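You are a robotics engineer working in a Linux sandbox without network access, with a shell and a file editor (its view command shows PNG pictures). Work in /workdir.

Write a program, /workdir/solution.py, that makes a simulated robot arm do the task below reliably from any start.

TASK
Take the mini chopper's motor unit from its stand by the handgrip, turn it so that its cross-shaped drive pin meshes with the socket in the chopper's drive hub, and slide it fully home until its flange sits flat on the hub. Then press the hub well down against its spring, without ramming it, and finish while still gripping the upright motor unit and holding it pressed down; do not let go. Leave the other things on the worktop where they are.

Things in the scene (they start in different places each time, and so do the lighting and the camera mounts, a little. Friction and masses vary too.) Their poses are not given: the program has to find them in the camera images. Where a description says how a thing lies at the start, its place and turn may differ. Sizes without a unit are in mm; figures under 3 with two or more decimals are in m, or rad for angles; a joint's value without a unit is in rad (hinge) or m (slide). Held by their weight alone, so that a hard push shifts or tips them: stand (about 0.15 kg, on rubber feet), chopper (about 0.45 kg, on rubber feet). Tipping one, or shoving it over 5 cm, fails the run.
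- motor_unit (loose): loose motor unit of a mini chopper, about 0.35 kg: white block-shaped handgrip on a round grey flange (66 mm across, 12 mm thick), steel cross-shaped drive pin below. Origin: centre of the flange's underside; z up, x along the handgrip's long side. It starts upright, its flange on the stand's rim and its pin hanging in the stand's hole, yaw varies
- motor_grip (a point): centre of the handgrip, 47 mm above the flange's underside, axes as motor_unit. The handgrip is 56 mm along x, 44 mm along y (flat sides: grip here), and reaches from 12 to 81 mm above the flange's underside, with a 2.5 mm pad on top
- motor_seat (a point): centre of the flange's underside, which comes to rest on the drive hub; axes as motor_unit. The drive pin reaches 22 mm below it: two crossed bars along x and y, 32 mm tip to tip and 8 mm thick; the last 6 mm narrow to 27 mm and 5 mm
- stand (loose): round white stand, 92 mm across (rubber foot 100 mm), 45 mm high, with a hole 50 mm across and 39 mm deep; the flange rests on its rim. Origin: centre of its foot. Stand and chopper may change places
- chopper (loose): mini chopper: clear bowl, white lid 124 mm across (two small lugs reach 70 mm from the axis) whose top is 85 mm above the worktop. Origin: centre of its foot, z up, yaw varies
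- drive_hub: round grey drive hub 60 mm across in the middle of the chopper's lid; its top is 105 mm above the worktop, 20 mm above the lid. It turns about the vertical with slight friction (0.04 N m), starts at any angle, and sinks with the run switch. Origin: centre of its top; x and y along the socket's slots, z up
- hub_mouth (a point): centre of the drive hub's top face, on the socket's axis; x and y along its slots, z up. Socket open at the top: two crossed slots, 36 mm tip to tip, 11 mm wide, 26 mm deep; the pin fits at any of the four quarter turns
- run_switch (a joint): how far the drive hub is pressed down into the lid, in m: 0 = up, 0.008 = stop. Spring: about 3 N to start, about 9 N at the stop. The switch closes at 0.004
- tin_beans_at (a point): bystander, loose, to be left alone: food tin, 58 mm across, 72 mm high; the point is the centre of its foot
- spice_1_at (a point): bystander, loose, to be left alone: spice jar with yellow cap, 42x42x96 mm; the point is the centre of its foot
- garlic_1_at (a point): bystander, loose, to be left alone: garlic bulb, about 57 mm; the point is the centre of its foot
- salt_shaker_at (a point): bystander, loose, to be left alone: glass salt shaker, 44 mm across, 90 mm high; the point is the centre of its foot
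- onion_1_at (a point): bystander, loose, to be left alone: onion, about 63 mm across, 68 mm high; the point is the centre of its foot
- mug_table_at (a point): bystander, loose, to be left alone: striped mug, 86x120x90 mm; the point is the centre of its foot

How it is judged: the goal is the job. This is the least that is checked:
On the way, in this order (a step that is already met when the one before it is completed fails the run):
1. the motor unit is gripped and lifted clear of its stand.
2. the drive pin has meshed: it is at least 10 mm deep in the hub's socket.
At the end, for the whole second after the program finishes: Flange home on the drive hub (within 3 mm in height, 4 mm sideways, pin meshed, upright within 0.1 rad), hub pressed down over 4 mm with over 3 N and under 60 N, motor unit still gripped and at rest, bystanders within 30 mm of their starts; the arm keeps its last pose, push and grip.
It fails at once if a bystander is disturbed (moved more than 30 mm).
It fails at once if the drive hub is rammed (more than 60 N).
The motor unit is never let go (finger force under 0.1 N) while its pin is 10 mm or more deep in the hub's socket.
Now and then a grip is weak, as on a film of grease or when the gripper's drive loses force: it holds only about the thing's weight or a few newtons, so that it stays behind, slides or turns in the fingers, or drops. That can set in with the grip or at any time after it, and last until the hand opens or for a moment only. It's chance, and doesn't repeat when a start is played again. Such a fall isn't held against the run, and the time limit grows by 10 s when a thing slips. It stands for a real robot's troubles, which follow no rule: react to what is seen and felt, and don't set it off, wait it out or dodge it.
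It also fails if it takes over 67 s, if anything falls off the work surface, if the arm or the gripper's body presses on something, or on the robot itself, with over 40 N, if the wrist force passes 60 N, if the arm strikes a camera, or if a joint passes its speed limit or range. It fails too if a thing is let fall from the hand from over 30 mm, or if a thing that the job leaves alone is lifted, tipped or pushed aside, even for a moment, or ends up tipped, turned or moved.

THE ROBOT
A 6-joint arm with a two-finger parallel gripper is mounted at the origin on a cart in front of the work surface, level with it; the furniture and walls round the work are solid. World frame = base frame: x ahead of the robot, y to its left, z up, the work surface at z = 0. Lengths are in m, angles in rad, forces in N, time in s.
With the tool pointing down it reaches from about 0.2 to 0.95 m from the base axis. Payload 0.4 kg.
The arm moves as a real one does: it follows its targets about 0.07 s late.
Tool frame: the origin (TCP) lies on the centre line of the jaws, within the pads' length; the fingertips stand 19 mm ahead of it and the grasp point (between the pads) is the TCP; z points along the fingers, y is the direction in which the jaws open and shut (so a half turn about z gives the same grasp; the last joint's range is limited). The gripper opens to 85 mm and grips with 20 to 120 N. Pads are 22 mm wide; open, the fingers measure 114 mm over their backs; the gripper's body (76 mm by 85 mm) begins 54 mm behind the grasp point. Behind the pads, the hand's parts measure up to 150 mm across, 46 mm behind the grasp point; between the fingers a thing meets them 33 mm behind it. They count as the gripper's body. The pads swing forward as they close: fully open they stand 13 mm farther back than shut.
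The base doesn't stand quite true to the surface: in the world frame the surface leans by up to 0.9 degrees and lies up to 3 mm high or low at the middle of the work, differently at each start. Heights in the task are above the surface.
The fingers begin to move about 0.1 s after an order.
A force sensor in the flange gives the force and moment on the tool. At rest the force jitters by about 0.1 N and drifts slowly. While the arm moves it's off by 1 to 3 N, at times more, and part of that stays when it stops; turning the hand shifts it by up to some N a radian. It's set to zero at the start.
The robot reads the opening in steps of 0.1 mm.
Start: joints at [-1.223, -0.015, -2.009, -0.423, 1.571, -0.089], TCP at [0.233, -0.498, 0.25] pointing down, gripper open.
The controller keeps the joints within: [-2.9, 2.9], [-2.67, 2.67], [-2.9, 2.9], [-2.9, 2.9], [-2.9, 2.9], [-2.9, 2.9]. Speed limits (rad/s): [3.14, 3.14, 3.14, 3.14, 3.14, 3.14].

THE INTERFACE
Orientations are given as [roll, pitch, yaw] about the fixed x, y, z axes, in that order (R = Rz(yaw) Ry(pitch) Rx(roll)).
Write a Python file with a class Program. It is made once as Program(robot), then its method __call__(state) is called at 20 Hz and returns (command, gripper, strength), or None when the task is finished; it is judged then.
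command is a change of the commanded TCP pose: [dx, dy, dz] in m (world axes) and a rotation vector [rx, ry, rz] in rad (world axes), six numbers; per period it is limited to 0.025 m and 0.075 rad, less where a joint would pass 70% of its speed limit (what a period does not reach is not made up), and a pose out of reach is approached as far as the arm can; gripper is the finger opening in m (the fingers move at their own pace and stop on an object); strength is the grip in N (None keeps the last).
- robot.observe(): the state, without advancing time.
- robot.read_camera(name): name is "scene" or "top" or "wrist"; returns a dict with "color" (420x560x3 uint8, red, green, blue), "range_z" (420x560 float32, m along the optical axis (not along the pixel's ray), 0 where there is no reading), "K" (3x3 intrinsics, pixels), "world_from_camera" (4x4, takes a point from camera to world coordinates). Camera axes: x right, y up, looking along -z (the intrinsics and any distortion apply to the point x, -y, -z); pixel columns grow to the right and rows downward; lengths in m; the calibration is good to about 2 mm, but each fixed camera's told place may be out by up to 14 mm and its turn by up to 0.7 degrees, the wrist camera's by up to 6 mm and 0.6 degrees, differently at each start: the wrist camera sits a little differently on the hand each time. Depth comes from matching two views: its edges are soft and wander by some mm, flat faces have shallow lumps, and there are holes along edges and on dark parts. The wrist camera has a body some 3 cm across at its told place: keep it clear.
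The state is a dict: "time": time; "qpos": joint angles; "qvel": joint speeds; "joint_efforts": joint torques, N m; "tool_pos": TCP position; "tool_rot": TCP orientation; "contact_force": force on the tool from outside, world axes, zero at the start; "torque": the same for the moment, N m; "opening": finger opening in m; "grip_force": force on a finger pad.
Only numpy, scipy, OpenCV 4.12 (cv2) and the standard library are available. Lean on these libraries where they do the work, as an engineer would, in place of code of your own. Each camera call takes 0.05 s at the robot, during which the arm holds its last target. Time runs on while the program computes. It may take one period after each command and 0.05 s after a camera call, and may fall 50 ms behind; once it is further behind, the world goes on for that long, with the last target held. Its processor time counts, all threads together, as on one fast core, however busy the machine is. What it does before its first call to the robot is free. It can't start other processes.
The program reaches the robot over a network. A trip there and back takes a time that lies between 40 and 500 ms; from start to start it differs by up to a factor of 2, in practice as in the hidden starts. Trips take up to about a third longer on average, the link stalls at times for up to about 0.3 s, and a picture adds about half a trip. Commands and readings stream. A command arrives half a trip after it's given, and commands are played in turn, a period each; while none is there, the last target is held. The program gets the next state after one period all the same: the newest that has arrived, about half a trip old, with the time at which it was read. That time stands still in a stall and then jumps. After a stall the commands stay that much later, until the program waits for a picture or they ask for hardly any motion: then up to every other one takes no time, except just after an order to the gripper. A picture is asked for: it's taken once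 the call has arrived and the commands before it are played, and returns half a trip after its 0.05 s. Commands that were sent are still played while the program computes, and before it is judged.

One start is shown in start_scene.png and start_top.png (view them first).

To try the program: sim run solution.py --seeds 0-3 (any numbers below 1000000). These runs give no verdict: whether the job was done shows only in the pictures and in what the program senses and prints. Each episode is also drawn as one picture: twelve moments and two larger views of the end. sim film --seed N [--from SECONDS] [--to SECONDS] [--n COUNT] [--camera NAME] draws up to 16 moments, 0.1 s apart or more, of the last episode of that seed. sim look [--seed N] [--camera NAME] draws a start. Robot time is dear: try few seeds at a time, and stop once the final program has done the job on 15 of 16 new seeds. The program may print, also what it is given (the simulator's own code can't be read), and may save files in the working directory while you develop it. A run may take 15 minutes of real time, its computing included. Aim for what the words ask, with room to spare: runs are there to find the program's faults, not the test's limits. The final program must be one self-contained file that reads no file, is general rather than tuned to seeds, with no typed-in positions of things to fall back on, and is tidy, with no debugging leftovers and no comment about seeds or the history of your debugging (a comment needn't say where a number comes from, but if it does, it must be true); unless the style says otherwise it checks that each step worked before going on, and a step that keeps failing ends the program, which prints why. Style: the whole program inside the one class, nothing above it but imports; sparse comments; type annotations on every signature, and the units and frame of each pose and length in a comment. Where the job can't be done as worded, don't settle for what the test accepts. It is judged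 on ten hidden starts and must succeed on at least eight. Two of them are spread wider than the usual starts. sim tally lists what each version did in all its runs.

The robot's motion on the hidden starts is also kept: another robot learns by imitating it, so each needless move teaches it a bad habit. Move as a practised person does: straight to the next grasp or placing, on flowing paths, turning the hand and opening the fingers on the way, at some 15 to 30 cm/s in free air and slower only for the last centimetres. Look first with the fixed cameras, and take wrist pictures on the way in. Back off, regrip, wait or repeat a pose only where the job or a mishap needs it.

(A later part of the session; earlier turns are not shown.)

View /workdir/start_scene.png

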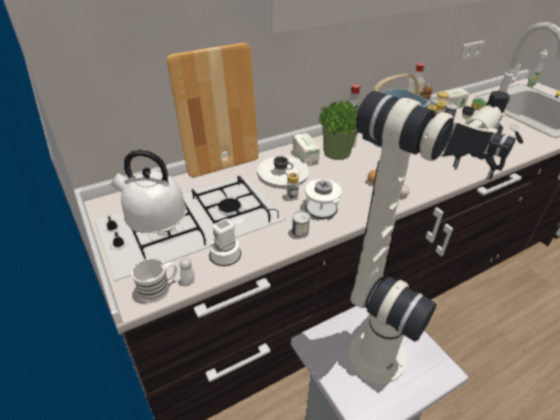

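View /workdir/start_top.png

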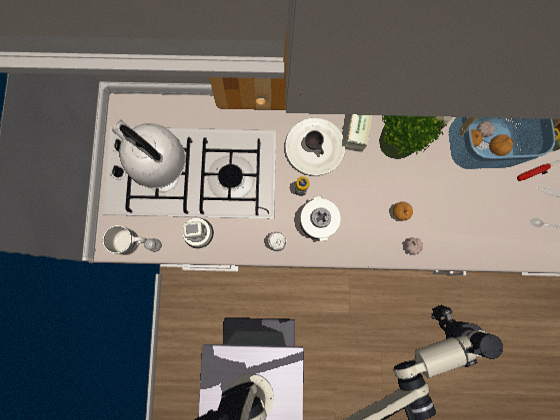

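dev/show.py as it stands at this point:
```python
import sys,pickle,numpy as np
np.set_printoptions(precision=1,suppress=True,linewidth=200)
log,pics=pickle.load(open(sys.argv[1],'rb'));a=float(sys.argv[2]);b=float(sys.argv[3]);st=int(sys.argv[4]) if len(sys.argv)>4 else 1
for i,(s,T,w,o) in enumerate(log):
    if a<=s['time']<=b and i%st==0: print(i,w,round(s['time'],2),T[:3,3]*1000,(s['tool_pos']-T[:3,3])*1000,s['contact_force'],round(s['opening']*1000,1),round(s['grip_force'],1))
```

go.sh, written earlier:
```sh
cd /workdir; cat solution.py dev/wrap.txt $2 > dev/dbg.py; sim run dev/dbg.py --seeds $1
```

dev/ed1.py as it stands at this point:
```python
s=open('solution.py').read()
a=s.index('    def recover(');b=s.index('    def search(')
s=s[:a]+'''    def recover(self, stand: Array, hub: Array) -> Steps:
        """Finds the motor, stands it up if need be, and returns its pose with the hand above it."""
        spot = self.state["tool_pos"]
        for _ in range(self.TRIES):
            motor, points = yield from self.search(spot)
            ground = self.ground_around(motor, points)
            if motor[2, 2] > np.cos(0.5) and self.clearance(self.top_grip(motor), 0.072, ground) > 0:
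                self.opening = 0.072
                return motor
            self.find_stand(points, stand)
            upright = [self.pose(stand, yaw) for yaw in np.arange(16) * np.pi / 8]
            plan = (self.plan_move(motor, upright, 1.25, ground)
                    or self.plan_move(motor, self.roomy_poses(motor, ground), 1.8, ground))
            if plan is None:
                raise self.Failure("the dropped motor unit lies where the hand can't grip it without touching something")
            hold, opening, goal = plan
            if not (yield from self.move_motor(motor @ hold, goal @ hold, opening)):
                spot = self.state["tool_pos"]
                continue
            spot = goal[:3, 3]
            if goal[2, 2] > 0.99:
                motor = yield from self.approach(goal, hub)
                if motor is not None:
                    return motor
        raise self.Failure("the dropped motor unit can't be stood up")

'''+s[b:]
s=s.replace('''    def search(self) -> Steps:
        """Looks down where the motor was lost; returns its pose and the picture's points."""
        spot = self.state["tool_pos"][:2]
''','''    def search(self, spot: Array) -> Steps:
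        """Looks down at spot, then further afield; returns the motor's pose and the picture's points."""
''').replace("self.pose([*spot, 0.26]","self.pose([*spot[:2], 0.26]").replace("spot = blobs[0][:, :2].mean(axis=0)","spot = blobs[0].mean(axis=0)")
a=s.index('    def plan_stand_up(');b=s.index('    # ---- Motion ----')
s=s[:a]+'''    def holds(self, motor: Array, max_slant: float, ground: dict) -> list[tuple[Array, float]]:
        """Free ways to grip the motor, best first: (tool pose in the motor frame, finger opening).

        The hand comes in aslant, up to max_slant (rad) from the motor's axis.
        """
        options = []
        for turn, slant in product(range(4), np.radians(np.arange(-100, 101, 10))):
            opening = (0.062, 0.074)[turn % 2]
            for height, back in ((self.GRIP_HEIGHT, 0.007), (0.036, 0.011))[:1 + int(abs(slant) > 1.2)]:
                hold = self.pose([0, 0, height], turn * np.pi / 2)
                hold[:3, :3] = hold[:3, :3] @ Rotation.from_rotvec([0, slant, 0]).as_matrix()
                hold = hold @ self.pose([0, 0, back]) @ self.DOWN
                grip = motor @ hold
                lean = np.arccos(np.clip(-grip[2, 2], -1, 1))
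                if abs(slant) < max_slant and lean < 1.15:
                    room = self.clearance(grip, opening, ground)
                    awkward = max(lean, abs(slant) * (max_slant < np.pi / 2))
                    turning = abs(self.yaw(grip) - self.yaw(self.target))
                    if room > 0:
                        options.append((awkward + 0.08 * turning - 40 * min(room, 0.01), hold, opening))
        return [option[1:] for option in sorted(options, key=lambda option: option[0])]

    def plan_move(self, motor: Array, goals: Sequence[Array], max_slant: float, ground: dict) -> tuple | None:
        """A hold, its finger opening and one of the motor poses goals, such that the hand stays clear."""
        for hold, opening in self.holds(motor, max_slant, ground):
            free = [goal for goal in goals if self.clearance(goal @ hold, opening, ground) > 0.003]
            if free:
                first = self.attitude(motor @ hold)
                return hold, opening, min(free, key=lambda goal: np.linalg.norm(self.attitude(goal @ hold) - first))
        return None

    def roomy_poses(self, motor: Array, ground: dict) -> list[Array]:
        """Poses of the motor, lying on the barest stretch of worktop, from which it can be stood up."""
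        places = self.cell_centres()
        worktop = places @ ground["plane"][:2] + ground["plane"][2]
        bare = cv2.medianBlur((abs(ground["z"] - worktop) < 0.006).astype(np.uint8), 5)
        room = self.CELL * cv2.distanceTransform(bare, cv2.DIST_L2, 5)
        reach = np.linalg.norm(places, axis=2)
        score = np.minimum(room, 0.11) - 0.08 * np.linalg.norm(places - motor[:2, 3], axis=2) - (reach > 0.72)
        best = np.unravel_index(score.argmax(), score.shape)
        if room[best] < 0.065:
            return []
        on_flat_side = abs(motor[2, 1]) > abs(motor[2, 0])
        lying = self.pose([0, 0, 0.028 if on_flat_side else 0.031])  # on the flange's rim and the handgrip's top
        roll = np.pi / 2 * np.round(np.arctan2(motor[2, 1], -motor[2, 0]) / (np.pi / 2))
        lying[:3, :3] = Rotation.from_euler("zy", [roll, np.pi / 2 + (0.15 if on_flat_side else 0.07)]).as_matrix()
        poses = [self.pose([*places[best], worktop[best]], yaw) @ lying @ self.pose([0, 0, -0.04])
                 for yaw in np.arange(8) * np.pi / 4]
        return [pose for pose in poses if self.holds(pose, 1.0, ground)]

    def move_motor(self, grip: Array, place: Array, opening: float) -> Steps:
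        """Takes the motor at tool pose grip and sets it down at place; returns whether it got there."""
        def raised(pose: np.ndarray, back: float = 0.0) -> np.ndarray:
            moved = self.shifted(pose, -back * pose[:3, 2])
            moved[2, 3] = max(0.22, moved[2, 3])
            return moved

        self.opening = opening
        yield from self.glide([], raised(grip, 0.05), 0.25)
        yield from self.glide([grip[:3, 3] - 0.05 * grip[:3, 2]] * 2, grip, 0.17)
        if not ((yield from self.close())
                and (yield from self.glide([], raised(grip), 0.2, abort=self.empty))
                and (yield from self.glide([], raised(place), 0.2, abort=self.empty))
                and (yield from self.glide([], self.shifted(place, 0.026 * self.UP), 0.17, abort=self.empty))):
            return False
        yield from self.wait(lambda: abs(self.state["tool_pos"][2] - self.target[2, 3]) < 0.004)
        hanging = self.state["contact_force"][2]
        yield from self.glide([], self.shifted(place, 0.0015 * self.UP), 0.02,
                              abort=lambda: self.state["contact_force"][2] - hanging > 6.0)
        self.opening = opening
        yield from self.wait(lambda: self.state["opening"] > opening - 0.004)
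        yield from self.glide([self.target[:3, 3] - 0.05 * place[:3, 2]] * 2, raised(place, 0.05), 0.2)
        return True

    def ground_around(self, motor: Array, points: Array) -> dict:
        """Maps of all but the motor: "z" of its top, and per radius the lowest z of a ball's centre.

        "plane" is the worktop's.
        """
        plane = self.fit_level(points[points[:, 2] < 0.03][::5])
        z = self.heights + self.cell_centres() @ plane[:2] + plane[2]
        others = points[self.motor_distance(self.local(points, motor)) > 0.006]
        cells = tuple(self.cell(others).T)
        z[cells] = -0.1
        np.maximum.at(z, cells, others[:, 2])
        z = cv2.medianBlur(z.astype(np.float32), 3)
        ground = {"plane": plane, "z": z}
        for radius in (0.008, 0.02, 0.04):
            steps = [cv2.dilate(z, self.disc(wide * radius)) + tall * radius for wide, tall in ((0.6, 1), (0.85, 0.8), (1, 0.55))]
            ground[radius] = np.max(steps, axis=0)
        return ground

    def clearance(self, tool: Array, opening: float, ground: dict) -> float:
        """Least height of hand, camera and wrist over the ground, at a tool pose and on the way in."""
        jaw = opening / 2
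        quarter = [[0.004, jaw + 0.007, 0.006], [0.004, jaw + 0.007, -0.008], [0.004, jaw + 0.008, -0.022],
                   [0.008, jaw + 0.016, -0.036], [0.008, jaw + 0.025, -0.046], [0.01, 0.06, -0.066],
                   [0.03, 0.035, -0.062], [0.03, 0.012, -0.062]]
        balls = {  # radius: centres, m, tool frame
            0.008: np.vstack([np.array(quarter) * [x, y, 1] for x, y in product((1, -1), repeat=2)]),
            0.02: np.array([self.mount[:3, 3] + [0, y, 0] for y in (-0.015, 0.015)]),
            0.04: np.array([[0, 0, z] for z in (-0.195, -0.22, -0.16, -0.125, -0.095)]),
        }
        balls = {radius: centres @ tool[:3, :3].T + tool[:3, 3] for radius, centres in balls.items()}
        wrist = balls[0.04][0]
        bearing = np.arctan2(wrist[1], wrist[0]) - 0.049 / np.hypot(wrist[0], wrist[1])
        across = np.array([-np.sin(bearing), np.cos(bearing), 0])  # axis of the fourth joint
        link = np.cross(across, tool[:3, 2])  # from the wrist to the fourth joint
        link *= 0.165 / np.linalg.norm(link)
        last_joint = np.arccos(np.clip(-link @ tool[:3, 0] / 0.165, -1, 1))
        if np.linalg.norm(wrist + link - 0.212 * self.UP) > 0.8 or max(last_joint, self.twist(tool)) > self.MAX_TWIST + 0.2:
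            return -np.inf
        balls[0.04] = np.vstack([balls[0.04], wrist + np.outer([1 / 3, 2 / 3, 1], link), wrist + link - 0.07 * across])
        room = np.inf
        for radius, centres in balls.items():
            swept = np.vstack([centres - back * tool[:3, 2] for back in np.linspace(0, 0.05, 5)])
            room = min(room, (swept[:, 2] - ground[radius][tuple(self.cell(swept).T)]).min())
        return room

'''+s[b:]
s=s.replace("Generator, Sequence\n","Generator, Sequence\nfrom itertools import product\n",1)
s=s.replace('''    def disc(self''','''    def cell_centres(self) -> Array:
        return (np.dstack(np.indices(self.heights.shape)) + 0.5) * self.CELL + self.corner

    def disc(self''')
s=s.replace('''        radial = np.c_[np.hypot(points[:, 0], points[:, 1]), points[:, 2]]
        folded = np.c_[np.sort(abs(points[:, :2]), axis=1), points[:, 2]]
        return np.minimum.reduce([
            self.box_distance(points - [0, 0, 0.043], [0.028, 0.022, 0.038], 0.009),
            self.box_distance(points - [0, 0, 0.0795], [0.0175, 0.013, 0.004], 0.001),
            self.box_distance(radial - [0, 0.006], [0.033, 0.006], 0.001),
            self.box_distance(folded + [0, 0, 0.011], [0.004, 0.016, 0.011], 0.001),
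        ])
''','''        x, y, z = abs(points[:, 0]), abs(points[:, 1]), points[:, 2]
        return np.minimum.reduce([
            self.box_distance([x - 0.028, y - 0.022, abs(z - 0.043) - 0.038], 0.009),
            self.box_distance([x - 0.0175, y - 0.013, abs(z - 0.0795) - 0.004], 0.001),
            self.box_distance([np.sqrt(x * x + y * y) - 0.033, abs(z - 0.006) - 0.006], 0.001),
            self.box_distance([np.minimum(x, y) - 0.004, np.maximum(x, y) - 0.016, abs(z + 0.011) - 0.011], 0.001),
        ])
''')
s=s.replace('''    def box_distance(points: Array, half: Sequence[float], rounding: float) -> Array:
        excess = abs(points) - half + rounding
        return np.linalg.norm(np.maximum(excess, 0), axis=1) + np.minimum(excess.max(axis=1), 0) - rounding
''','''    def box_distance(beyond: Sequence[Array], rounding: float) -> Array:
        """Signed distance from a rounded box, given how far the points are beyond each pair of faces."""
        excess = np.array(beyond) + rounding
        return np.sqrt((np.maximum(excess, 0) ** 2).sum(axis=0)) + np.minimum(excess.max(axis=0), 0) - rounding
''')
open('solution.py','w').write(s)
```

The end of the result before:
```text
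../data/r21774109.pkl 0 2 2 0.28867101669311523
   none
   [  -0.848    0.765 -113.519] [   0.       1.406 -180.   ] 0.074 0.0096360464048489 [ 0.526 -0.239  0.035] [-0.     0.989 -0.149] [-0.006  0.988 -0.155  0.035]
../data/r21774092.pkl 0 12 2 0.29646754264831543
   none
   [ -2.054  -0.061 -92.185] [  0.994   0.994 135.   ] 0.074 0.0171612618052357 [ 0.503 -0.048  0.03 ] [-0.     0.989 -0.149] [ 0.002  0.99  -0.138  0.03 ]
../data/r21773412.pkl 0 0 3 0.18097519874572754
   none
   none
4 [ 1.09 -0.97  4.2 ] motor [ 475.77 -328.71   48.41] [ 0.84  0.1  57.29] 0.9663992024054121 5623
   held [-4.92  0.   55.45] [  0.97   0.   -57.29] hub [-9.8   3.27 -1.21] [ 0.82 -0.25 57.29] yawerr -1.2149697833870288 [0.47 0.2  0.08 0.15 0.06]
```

```bash
cd /workdir/dev; python3 - <<'E'
s=open('drop.txt').read()
s=s[:s.index('    def plan_stand_up')]+'''    def move_motor(s,a,b,o):
        print('move t=%.1f'%s.state['time'],np.round(a[:3,3],3),np.round(np.degrees(s.attitude(a))),np.round(b[:3,3],3),np.round(np.degrees(s.attitude(b))),o); return (yield from super().move_motor(a,b,o))
'''
open('drop.txt','w').write(s)
E
bash go.sh 10-14 dev/drop.txt
```

```text
seed 10: ran (46.95 s, 1.12 s of it while the program computed)
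  peaks (forces smoothed over 0.04 s; joint_speed as a share of its limit): {'wrist_N': 7.07, 'joint_speed': 0.39}
  printed:
    The motor unit has slipped out of the hand; fetching it.
    blob 1747 [ 0.509 -0.271  0.059] ([[-0.01, 0.98, 0.2, 0.5], [0.08, 0.2, -0.98, -0.24], [-1.0, 0.01, -0.08, 0.03]], np.float64(0.9931310818546079))
    move t=10.4 [ 0.51  -0.275  0.042] [  4.   1. -79.] [ 0.485 -0.237  0.043] [   3.   -3. -135.] 0.062
    blob 2804 [ 0.482 -0.239  0.058] ([[0.04, 0.72, -0.7, 0.51], [0.05, -0.7, -0.71, -0.21], [-1.0, -0.01, -0.06, 0.03]], np.float64(0.9900142653352354))
    move t=23.1 [ 0.468 -0.254  0.035] [  32.  -30. -134.] [0.481 0.116 0.106] [ -46.   19. -113.] 0.062
    t=41.7 held (array([-0.6,  0. , 53.9]), np.float64(0.6)) grip 81.6
    t=45.4 held (array([-0.7,  0. , 53.9]), np.float64(0.6)) grip 82.6
    Done: flange home, hub pressed 7.5 mm with 10 N.
    /workdir/data/r21818755.pkl
seed 11: ran (24.02 s, 0.55 s of it while the program computed)
  peaks (forces smoothed over 0.04 s; joint_speed as a share of its limit): {'wrist_N': 4.43, 'joint_speed': 0.23}
  printed:
    The motor unit has slipped out of the hand; fetching it.
    blob 2280 [0.492 0.113 0.122] ([[1.0, 0.0, -0.0, 0.49], [-0.0, 1.0, -0.0, 0.11], [0.0, 0.0, 1.0, 0.04]], np.float64(1.0))
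    t=15.3 held None grip 0.0
    The motor unit has slipped out of the hand; fetching it.
    Giving up: the dropped motor unit is nowhere to be seen.
    /workdir/data/r21818873.pkl
seed 12: ran (53.19 s, 1.21 s of it while the program computed)
  peaks (forces smoothed over 0.04 s; joint_speed as a share of its limit): {'wrist_N': 8.58, 'joint_speed': 0.46}
  printed:
    The motor unit has slipped out of the hand; fetching it.
    blob 2740 [0.443 0.097 0.048] ([[-0.92, 0.05, 0.39, 0.43], [0.39, 0.14, 0.91, 0.06], [-0.01, 0.99, -0.15, 0.03]], np.float64(0.9967153284671533))
    move t=10.1 [0.448 0.111 0.031] [ 1. -1. 67.] [0.49  0.049 0.032] [  -1.    1. -135.] 0.074
    blob 3566 [0.499 0.061 0.048] ([[0.72, -0.12, -0.69, 0.53], [-0.7, -0.1, -0.71, 0.09], [0.02, 0.99, -0.15, 0.03]], np.float64(0.9988782950084127))
    move t=26.2 [0.485 0.047 0.029] [  34.  -34. -134.] [ 0.587 -0.296  0.106] [ -35.   35. -135.] 0.074
    t=47.1 held (array([ 0.7,  0. , 53.8]), np.float64(0.3)) grip 81.6
    t=50.1 held (array([ 0.6,  0. , 53.8]), np.float64(0.4)) grip 81.4
    t=51.7 held (array([ 0.7,  0. , 53.8]), np.float64(0.3)) grip 82.7
    Done: flange home, hub pressed 7.5 mm with 11 N.
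    /workdir/data/r21822059.pkl
seed 13: ran (53.8 s, 1.27 s of it while the program computed)
  peaks (forces smoothed over 0.04 s; joint_speed as a share of its limit): {'wrist_N': 9.92, 'joint_speed': 0.56}
  printed:
    t=9.3 held None grip 0.0
    The motor unit has slipped out of the hand; fetching it.
    blob 2713 [ 0.445 -0.239  0.05 ] ([[1.0, 0.01, -0.05, 0.45], [-0.05, -0.15, -0.99, -0.2], [-0.02, 0.99, -0.15, 0.03]], np.float64(0.9959454478437154))
    move t=10.7 [ 0.443 -0.232  0.039] [ -1.   1. -93.] [ 0.488 -0.208  0.039] [   0.    1. -180.] 0.074
    blob 3483 [ 0.485 -0.207  0.05 ] ([[-0.01, -0.13, -0.99, 0.52], [-1.0, -0.01, 0.02, -0.21], [-0.01, 0.99, -0.13, 0.03]], np.float64(0.9988515647430376))
    move t=24.1 [ 0.465 -0.206  0.031] [  -0.  -48. -181.] [0.502 0.099 0.104] [ -46.   19. -113.] 0.074
    t=43.6 held (array([-0.2,  0. , 54. ]), np.float64(0.5)) grip 81.6
    t=46.6 held (array([-0.3,  0. , 54. ]), np.float64(0.5)) grip 82.3
    The pin didn't go in; looking again.
    t=48.3 held (array([-0.8,  0. , 57.7]), np.float64(0.8)) grip 85.5
    t=52.3 held (array([-0.8,  0. , 57.7]), np.float64(0.8)) grip 86.6
    Done: flange home, hub pressed 8.1 mm with 10 N.
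    /workdir/data/r21823466.pkl
seed 14: ran (17.07 s, 1.62 s of it while the program computed)
  peaks (forces smoothed over 0.04 s; joint_speed as a share of its limit): {'wrist_N': 5.35, 'joint_speed': 0.28}
  printed:
    t=8.0 held None grip 0.0
    The motor unit has slipped out of the hand; fetching it.
    blob 3135 [ 0.669 -0.047  0.069] None
    blob 4283 [ 0.67  -0.04   0.071] None
    blob 4506 [ 0.67  -0.04   0.071] None
    blob 5096 [ 0.669 -0.04   0.071] None
    Giving up: the dropped motor unit is nowhere to be seen.
    /workdir/data/r21832380.pkl
seed 10 drawn, picture: /workdir/pics/film_23_10.png
seed 11 drawn, picture: /workdir/pics/film_23_11.png
seed 12 drawn, picture: /workdir/pics/film_23_12.png
seed 13 drawn, picture: /workdir/pics/film_23_13.png
seed 14 drawn, picture: /workdir/pics/film_23_14.png
5 run
```

View /workdir/pics/film_23_13.png

View /workdir/pics/film_23_11.png

View /workdir/pics/film_23_14.png

```bash
cd /workdir/dev; python3 show.py ../data/r21823466.pkl 43 53 2;  python3 show.py ../data/r21822059.pkl 48.8 53 2
```

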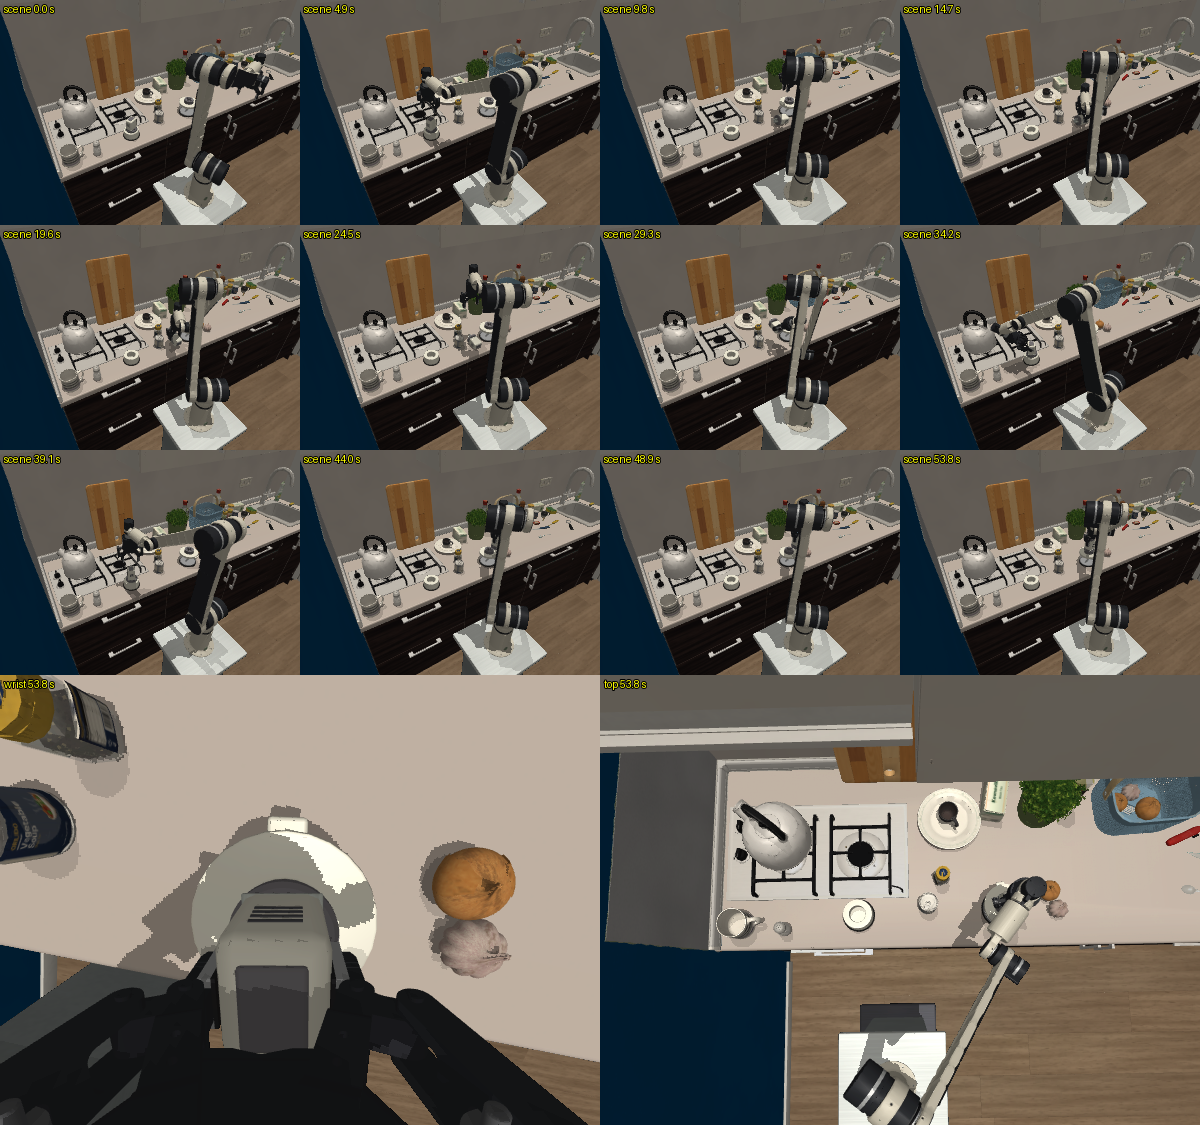

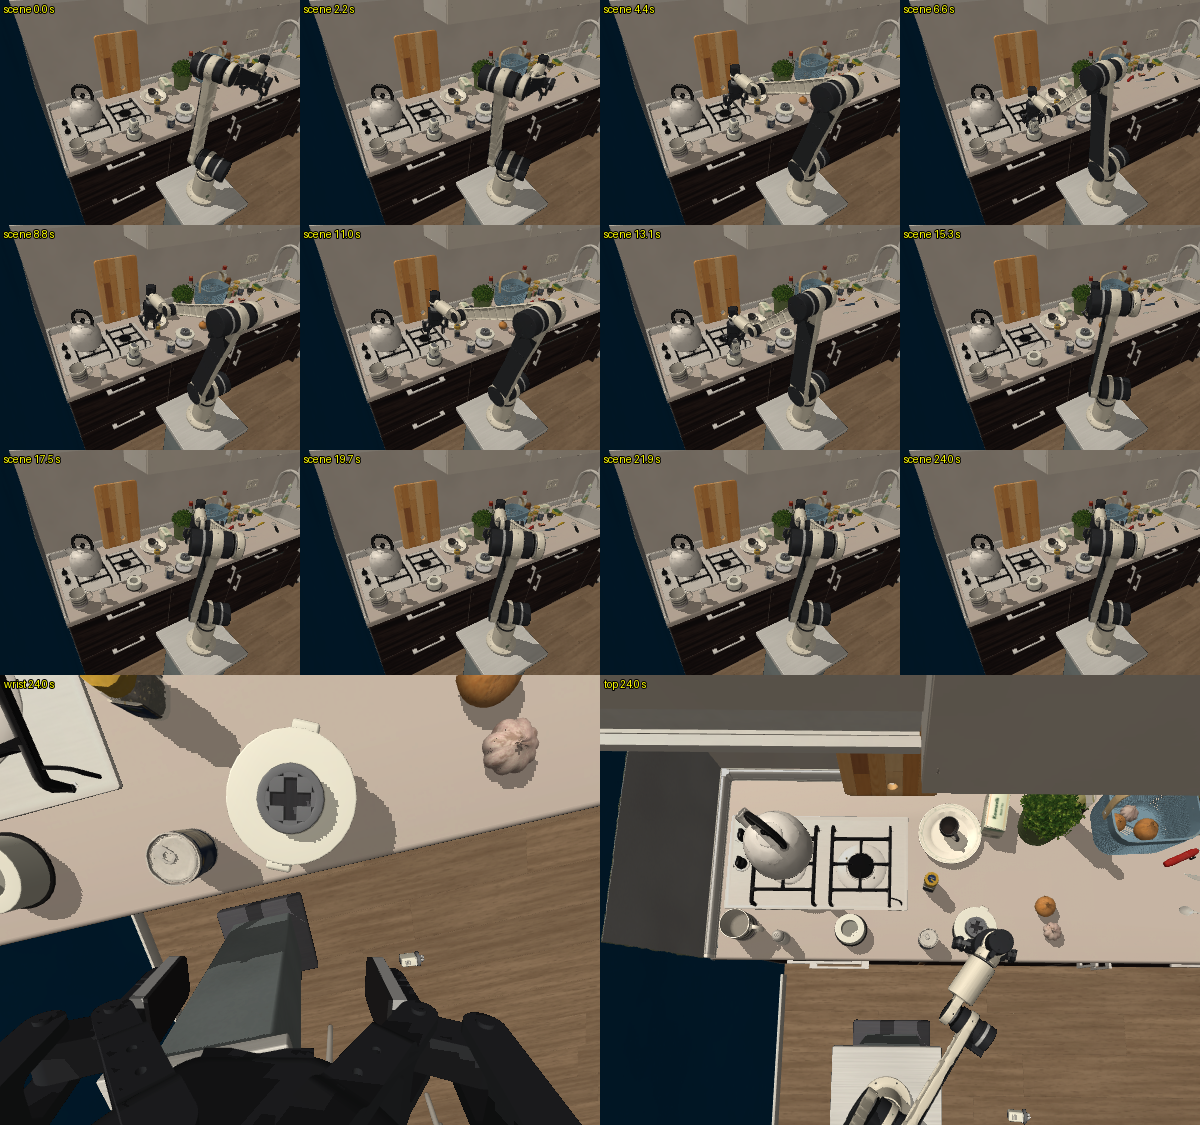

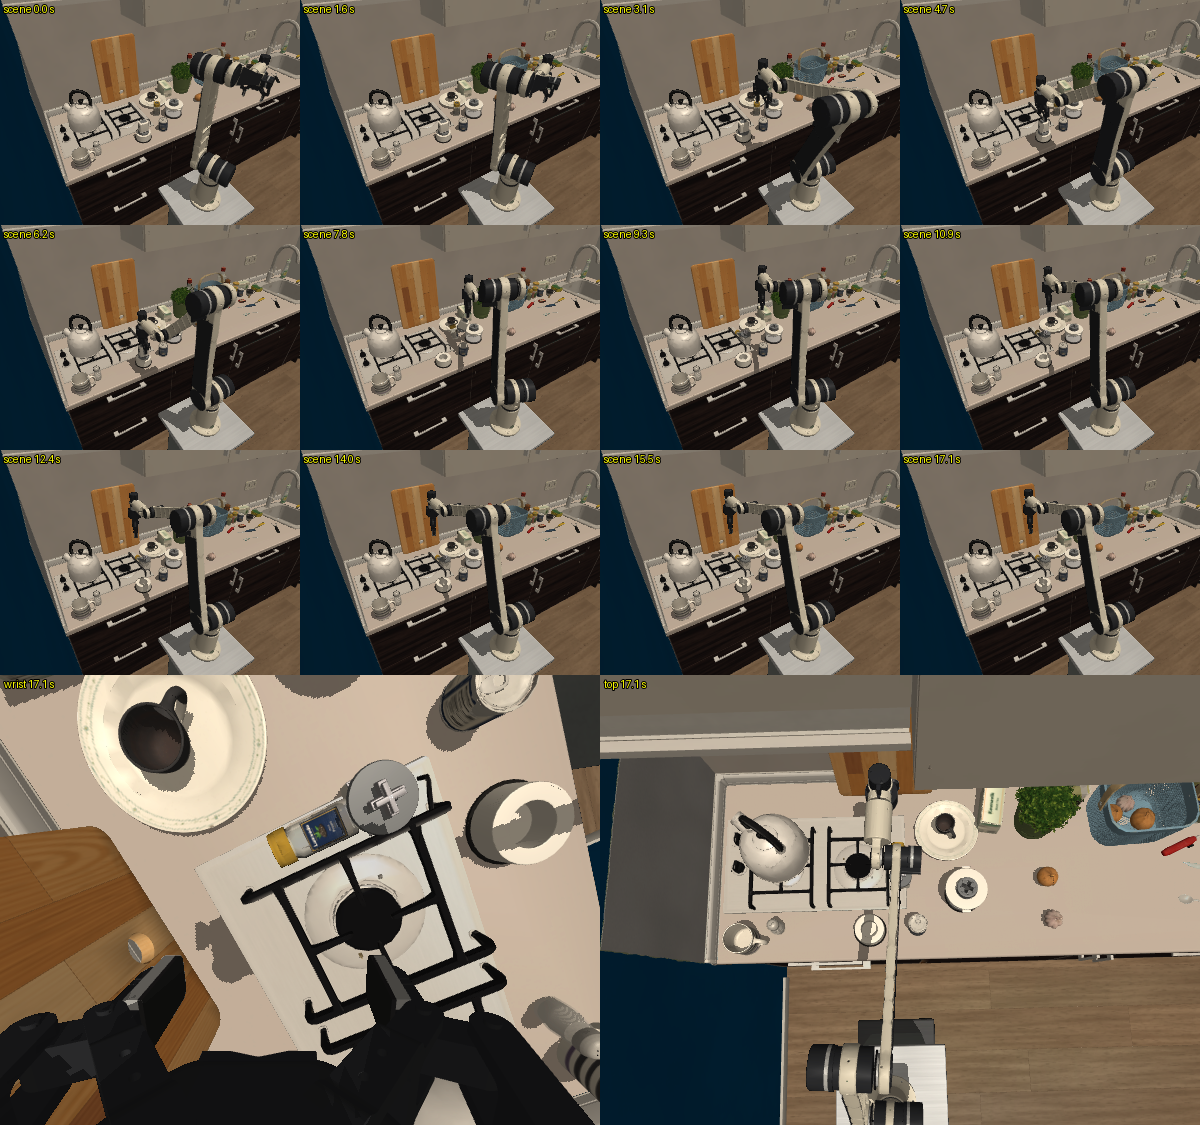

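```text
768 install/insert/glide 43.08 [ 461.9 -343.3  207.7] [ 1.  43.3  0.3] [ 2.3 -1.7 -3.2] 43.3 81.5
770 install/insert/glide 43.77 [ 463.8 -343.2  208. ] [-1.3 -0.1  0.3] [ 2.3 -2.7 -4.6] 43.3 81.6
772 install/insert/glide 43.87 [ 469.7 -342.9  208.2] [-6.9 -0.4  0.2] [ 2.2 -2.8 -4.6] 43.3 81.6
774 install/insert/glide 44.0 [ 479.2 -342.4  208.4] [-16.4  -0.9   0.3] [ 2.1 -3.  -4.6] 43.3 81.6
776 install/insert/glide 44.08 [ 490.2 -341.9  208.4] [-27.1  -1.5   0.4] [ 1.9 -3.  -4.2] 43.3 81.6
778 install/insert/glide 44.2 [ 501.  -341.3  207.3] [-35.9  -3.    2.1] [ 1.6 -3.6 -3.3] 43.3 81.7
780 install/insert/glide 44.28 [ 510.8 -340.8  203.3] [-42.1  -2.6   6.5] [ 1.5 -2.7 -3.3] 43.3 81.7
782 install/insert/glide 44.35 [ 516.  -340.5  196.7] [-43.3  -3.5  13.1] [-0.6 -3.9 -4. ] 43.3 81.7
784 install/insert/glide 44.5 [ 517.2 -340.4  191.8] [-28.6  -2.2  18. ] [ 2.2 -4.2 -4.3] 43.3 81.6
786 install/insert/glide 44.59 [ 517.3 -340.4  189.3] [-18.5  -1.6  20. ] [ 2.1 -4.3 -3.8] 43.3 81.6
788 install/insert 44.68 [ 517.3 -340.4  187.1] [-9.1 -0.5 19.4] [ 1.1 -3.  -3.1] 43.3 81.6
790 install/insert 44.79 [ 517.3 -340.4  184.9] [-0.2  1.9 15. ] [ 1.6 -3.5 -2.7] 43.3 81.6
792 install/insert 44.88 [ 517.3 -340.4  182.7] [ 2.2  1.8 12.1] [ 1.6 -2.7 -4.9] 43.3 81.7
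794 install/insert 44.99 [ 517.3 -340.4  180.5] [ 2.9 -0.4 12.6] [ 2.3 -3.2 -4. ] 43.3 81.7
796 install/insert 45.07 [ 517.3 -340.4  178.3] [ 2.5 -1.1 13.3] [ 3.  -3.  -3.7] 43.3 81.7
798 install/insert 45.18 [ 517.3 -340.4  176.1] [ 1.3 -1.5 12.1] [ 2.7 -3.2 -3. ] 43.3 81.7
800 install/insert 45.3 [ 517.3 -340.4  174.6] [ 1.  -1.2 10.4] [ 2.8 -3.2 -3.8] 43.3 81.7
802 install/insert 45.38 [ 517.3 -340.4  173.9] [ 1.  -0.9  9. ] [ 2.3 -2.9 -3.8] 43.3 81.7
804 install/insert 45.49 [ 517.3 -340.4  172.4] [ 0.8 -0.8  8. ] [ 2.1 -3.3 -3.3] 43.3 81.7
806 install/insert 45.6 [ 517.3 -340.4  170.2] [ 0.8 -0.7  7.7] [ 2.9 -3.5 -3.4] 43.3 81.7
808 install/insert 45.69 [ 517.3 -340.4  168.1] [ 0.7 -0.7  8. ] [ 3.  -3.1 -3.9] 43.3 81.7
810 install/insert 45.8 [ 517.3 -340.4  166.6] [ 0.7 -0.7  8.6] [ 3.  -3.4 -3.5] 43.3 81.7
812 install/insert 45.9 [ 517.3 -340.4  165.6] [ 0.9 -0.8  8.6] [ 3.2 -3.3 -3.1] 43.3 81.7
814 install/insert 45.99 [ 517.3 -340.4  164.4] [ 1.2 -1.1  8.7] [ 2.4 -3.1 -0.3] 43.3 81.7
816 install/glide 46.1 [ 517.3 -340.4  163.8] [ 1.2 -1.2  7.3] [ 1.5 -2.7  0.7] 43.3 81.9
818 install/glide 46.73 [ 517.3 -340.4  165.8] [ 1.2 -1.1  0. ] [ 1.4 -4.4  4.4] 43.3 82.4
820 install/glide 46.84 [ 517.3 -340.4  171.9] [ 1.2 -1.  -6.2] [ 1.8 -4.7  4.7] 43.3 82.5
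822 install/glide 46.89 [ 517.3 -340.4  182. ] [  1.2  -1.  -16.3] [ 2.1 -5.1  4.9] 43.3 82.5
824 install/glide 46.99 [ 517.3 -340.4  193.6] [  1.2  -1.  -27.9] [ 2.  -5.4  4.9] 43.3 82.5
826 install/glide 47.12 [ 517.3 -340.4  205.2] [  1.1  -0.7 -39.7] [ 3.5 -8.5  1.7] 43.3 82.2
828 install/glide 47.24 [ 509.  -342.2  208.3] [  6.7   4.6 -43.5] [ 2.3 -5.1 -4.8] 43.3 82.1
830 install/glide 47.33 [ 497.7 -344.7  208.3] [ 17.7   7.3 -34.9] [ 1.9 -2.9 -4.8] 43.5 50.7
832 install/glide 47.44 [ 486.4 -347.3  208.3] [ 31.1   9.3 -21. ] [ 2.9 -2.7 -4.6] 43.1 85.5
834 install/glide 47.53 [ 476.6 -349.5  208.3] [41.4 11.4 -9.7] [ 2.3 -2.4 -4.8] 43.1 85.5
836 install/glide 47.62 [ 470.6 -350.8  208.3] [47.3 12.9  0.2] [ 4.1 -3.2 -3.4] 43.1 85.4
838 install/glide 47.73 [ 468.6 -351.3  208.3] [39.   9.1  4.2] [ 4.1 -4.5 -3.6] 43.1 85.5
840 install/insert/glide 47.84 [ 469.4 -351.8  209.6] [22.3  5.5  0.6] [ 2.  -3.1 -4.4] 43.1 85.5
842 install/insert/glide 48.5 [ 470.9 -351.4  210.6] [-1.1 -0.  -1.1] [ 2.7 -3.4 -4. ] 43.1 85.5
844 install/insert/glide 48.6 [ 476.5 -349.9  211.5] [-6.7 -1.5 -2. ] [ 2.8 -3.4 -4.1] 43.1 85.5
846 install/insert/glide 48.72 [ 485.8 -347.4  212. ] [-15.8  -3.8  -2.4] [ 3.2 -3.6 -4.1] 43.1 85.5
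848 install/insert/glide 48.82 [ 496.3 -344.5  211.9] [-26.3  -6.5  -2.4] [ 2.7 -3.4 -3.8] 43.1 85.5
850 install/insert/glide 48.91 [ 506.7 -341.6  209.8] [-36.5  -9.2  -0.3] [ 2.6 -3.5 -4. ] 43.1 85.5
852 install/insert/glide 49.01 [ 514.1 -339.6  203.9] [-40.1  -9.7   6.8] [ 2.2 -2.5 -4.2] 43.1 85.5
854 install/insert/glide 49.11 [ 516.6 -338.9  197.6] [-33.1  -8.3  14.5] [ 1.5 -3.2 -2.6] 43.1 85.5
856 install/insert/glide 49.18 [ 516.9 -338.7  194. ] [-25.3  -6.3  18.3] [ 1.8 -3.3 -3.9] 43.1 85.5
858 install/insert 49.31 [ 516.9 -338.7  191.8] [-13.5  -1.4  19.5] [ 1.9 -3.2 -2.9] 43.1 85.5
860 install/insert 49.4 [ 516.9 -338.7  189.6] [-5.4  0.7 17.8] [ 3.  -3.7 -3.3] 43.1 85.5
862 install/insert 49.48 [ 516.9 -338.7  187.4] [-1.   1.5 14.4] [ 3.5 -2.8 -4.4] 43.1 85.5
864 install/insert 49.59 [ 516.9 -338.7  185.2] [ 1.4  0.5 11.9] [ 2.1 -2.8 -3.9] 43.1 85.5
866 install/insert 49.67 [ 516.9 -338.7  183. ] [ 1.8 -0.4 12.7] [ 2.  -2.8 -3.7] 43.1 85.5
868 install/insert 49.79 [ 516.9 -338.7  180.8] [ 1.  -0.6 11.6] [ 2.4 -2.7 -3.5] 43.1 85.5
870 install/insert 49.92 [ 516.9 -338.7  178.8] [ 0.5 -0.4 10.2] [ 2.2 -2.9 -3.2] 43.1 85.5
872 install/insert 50.01 [ 516.9 -338.7  177.8] [ 0.3 -0.3  8.8] [ 2.7 -3.3 -3.9] 43.1 85.5
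874 install/insert 50.1 [ 516.9 -338.7  176.3] [ 0.2 -0.1  8.2] [ 2.2 -2.9 -3.8] 43.1 85.5
876 install/insert 50.2 [ 516.9 -338.7  174.2] [ 0.1 -0.   7.9] [ 2.1 -2.5 -4. ] 43.1 85.5
878 install/insert 50.32 [ 516.9 -338.6  172. ] [0.1 0.1 7.5] [ 2.7 -2.9 -3.3] 43.1 85.5
880 install/insert 50.32 [ 516.9 -338.6  170.7] [0.1 0.1 8.8] [ 2.7 -2.9 -3.3] 43.1 85.5
882 install/insert 50.51 [ 516.9 -338.6  169.9] [0.2 0.1 7.2] [ 2.1 -3.5 -3. ] 43.1 85.5
884 install/insert 50.62 [ 516.9 -338.6  167.9] [0.1 0.2 7.4] [ 1.9 -2.8 -4.1] 43.1 85.5
886 install/insert 50.71 [ 516.8 -338.6  166.1] [0.2 0.  8.4] [ 2.4 -3.  -3.1] 43.1 85.5
888 install/insert 50.8 [ 516.8 -338.6  164.5] [0.2 0.1 8.1] [ 3.2 -2.9 -3.6] 43.1 85.5
890 install/insert 50.92 [ 516.8 -338.6  162.4] [-0.   0.2  8.1] [ 2.5 -3.  -4.1] 43.1 85.5
892 install/insert 51.01 [ 516.8 -338.6  161.2] [0.2 0.1 8.7] [ 2.1 -2.7 -3.3] 43.1 85.5
894 install/insert 51.12 [ 516.8 -338.6  159.8] [0.2 0.  8.3] [ 2.5 -2.6 -4. ] 43.1 85.5
896 install/insert 51.22 [ 516.8 -338.6  158. ] [0.  0.2 8.1] [ 1.6 -2.7 -4.1] 43.1 85.5
898 install/insert 51.31 [ 516.8 -338.6  156.3] [0.1 0.1 8.3] [ 2.2 -3.1 -3.7] 43.1 85.5
900 install/insert 51.39 [ 516.8 -338.6  154.8] [0.1 0.1 8.2] [ 2.3 -2.6 -4. ] 43.1 85.5
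902 install/insert 51.5 [ 516.8 -338.6  153.3] [ 0.4 -0.   8.7] [ 1.9 -2.1 -1.1] 43.1 85.7
904 install/insert 51.59 [ 516.8 -338.6  152.8] [ 0.7 -0.2  8.6] [ 0.8 -2.5 -1. ] 43.1 85.8
906  51.65 [ 516.8 -338.6  152.6] [ 0.7 -0.2  7.7] [ 0.7 -2.2 -0.6] 43.1 85.9
870 install/insert 48.8 [492.1 205.4 171.4] [-0.2  1.4  7.8] [-0.1  0.8 -2. ] 43.3 81.6
872 install/insert 48.88 [492.1 205.4 169.4] [-0.2  1.6  7.9] [-0.7  0.9 -2.6] 43.3 81.6
874 install/insert 48.98 [492.1 205.4 167.4] [-0.3  1.7  7.9] [-1.2  1.  -2.3] 43.3 81.6
876 install/insert 49.08 [492.2 205.4 165.4] [-0.4  1.7  8.1] [-0.5  0.9 -2.8] 43.3 81.6
878 install/insert 49.13 [492.2 205.4 164.4] [-0.3  1.7  8.9] [-0.6  0.9 -1.9] 43.3 81.5
880 install/insert 49.23 [492.2 205.4 164. ] [0.  1.9 9.2] [-0.9  0.4 -0.2] 43.3 81.7
882 install/insert 49.37 [492.2 205.4 162.9] [0.3 2.  8.5] [-1.2  1.1  1.2] 43.3 81.8
884 install/insert 50.13 [492.2 205.4 160.7] [-1.8  1.4  0.1] [-0.4  0.9 -3.3] 43.3 81.4
886 install/insert 50.23 [492.2 205.4 158.5] [-1.8  1.4  2.3] [-0.6  0.8 -3.4] 43.3 81.4
888 install/insert 50.29 [492.2 205.4 156.3] [-1.8  1.4  4.6] [-0.5  0.9 -3.2] 43.3 81.4
890 install/insert 50.42 [492.3 205.4 154.1] [-1.8  1.4  6.8] [-0.7  0.8 -3.2] 43.3 81.4
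892 install/insert 50.51 [492.3 205.4 152.5] [-1.5  1.4  8.7] [-0.9  0.8 -3.3] 43.3 81.4
894 install/insert 50.61 [492.3 205.4 151.8] [-0.5  1.5  8.9] [-0.6  0.3 -2.9] 43.3 81.4
896 install/insert 50.73 [492.3 205.4 150.6] [0.5 1.7 8.6] [-2.2 -0.9 -2.6] 43.3 81.6
898 install/insert 50.82 [492.3 205.4 149.1] [0.7 1.8 8.4] [-3.6 -1.4  0.2] 43.3 81.9
900 install/insert 50.9 [492.3 205.4 148. ] [0.7 1.8 7.8] [-3.9 -1.   1.6] 43.3 82.0
902 install/insert 51.02 [492.3 205.4 147.7] [0.7 1.8 6.5] [-3.7 -1.   2.3] 43.3 82.1
904  51.07 [492.3 205.4 147.6] [0.7 1.7 6.2] [-3.5 -1.6  2.4] 43.3 82.1
```

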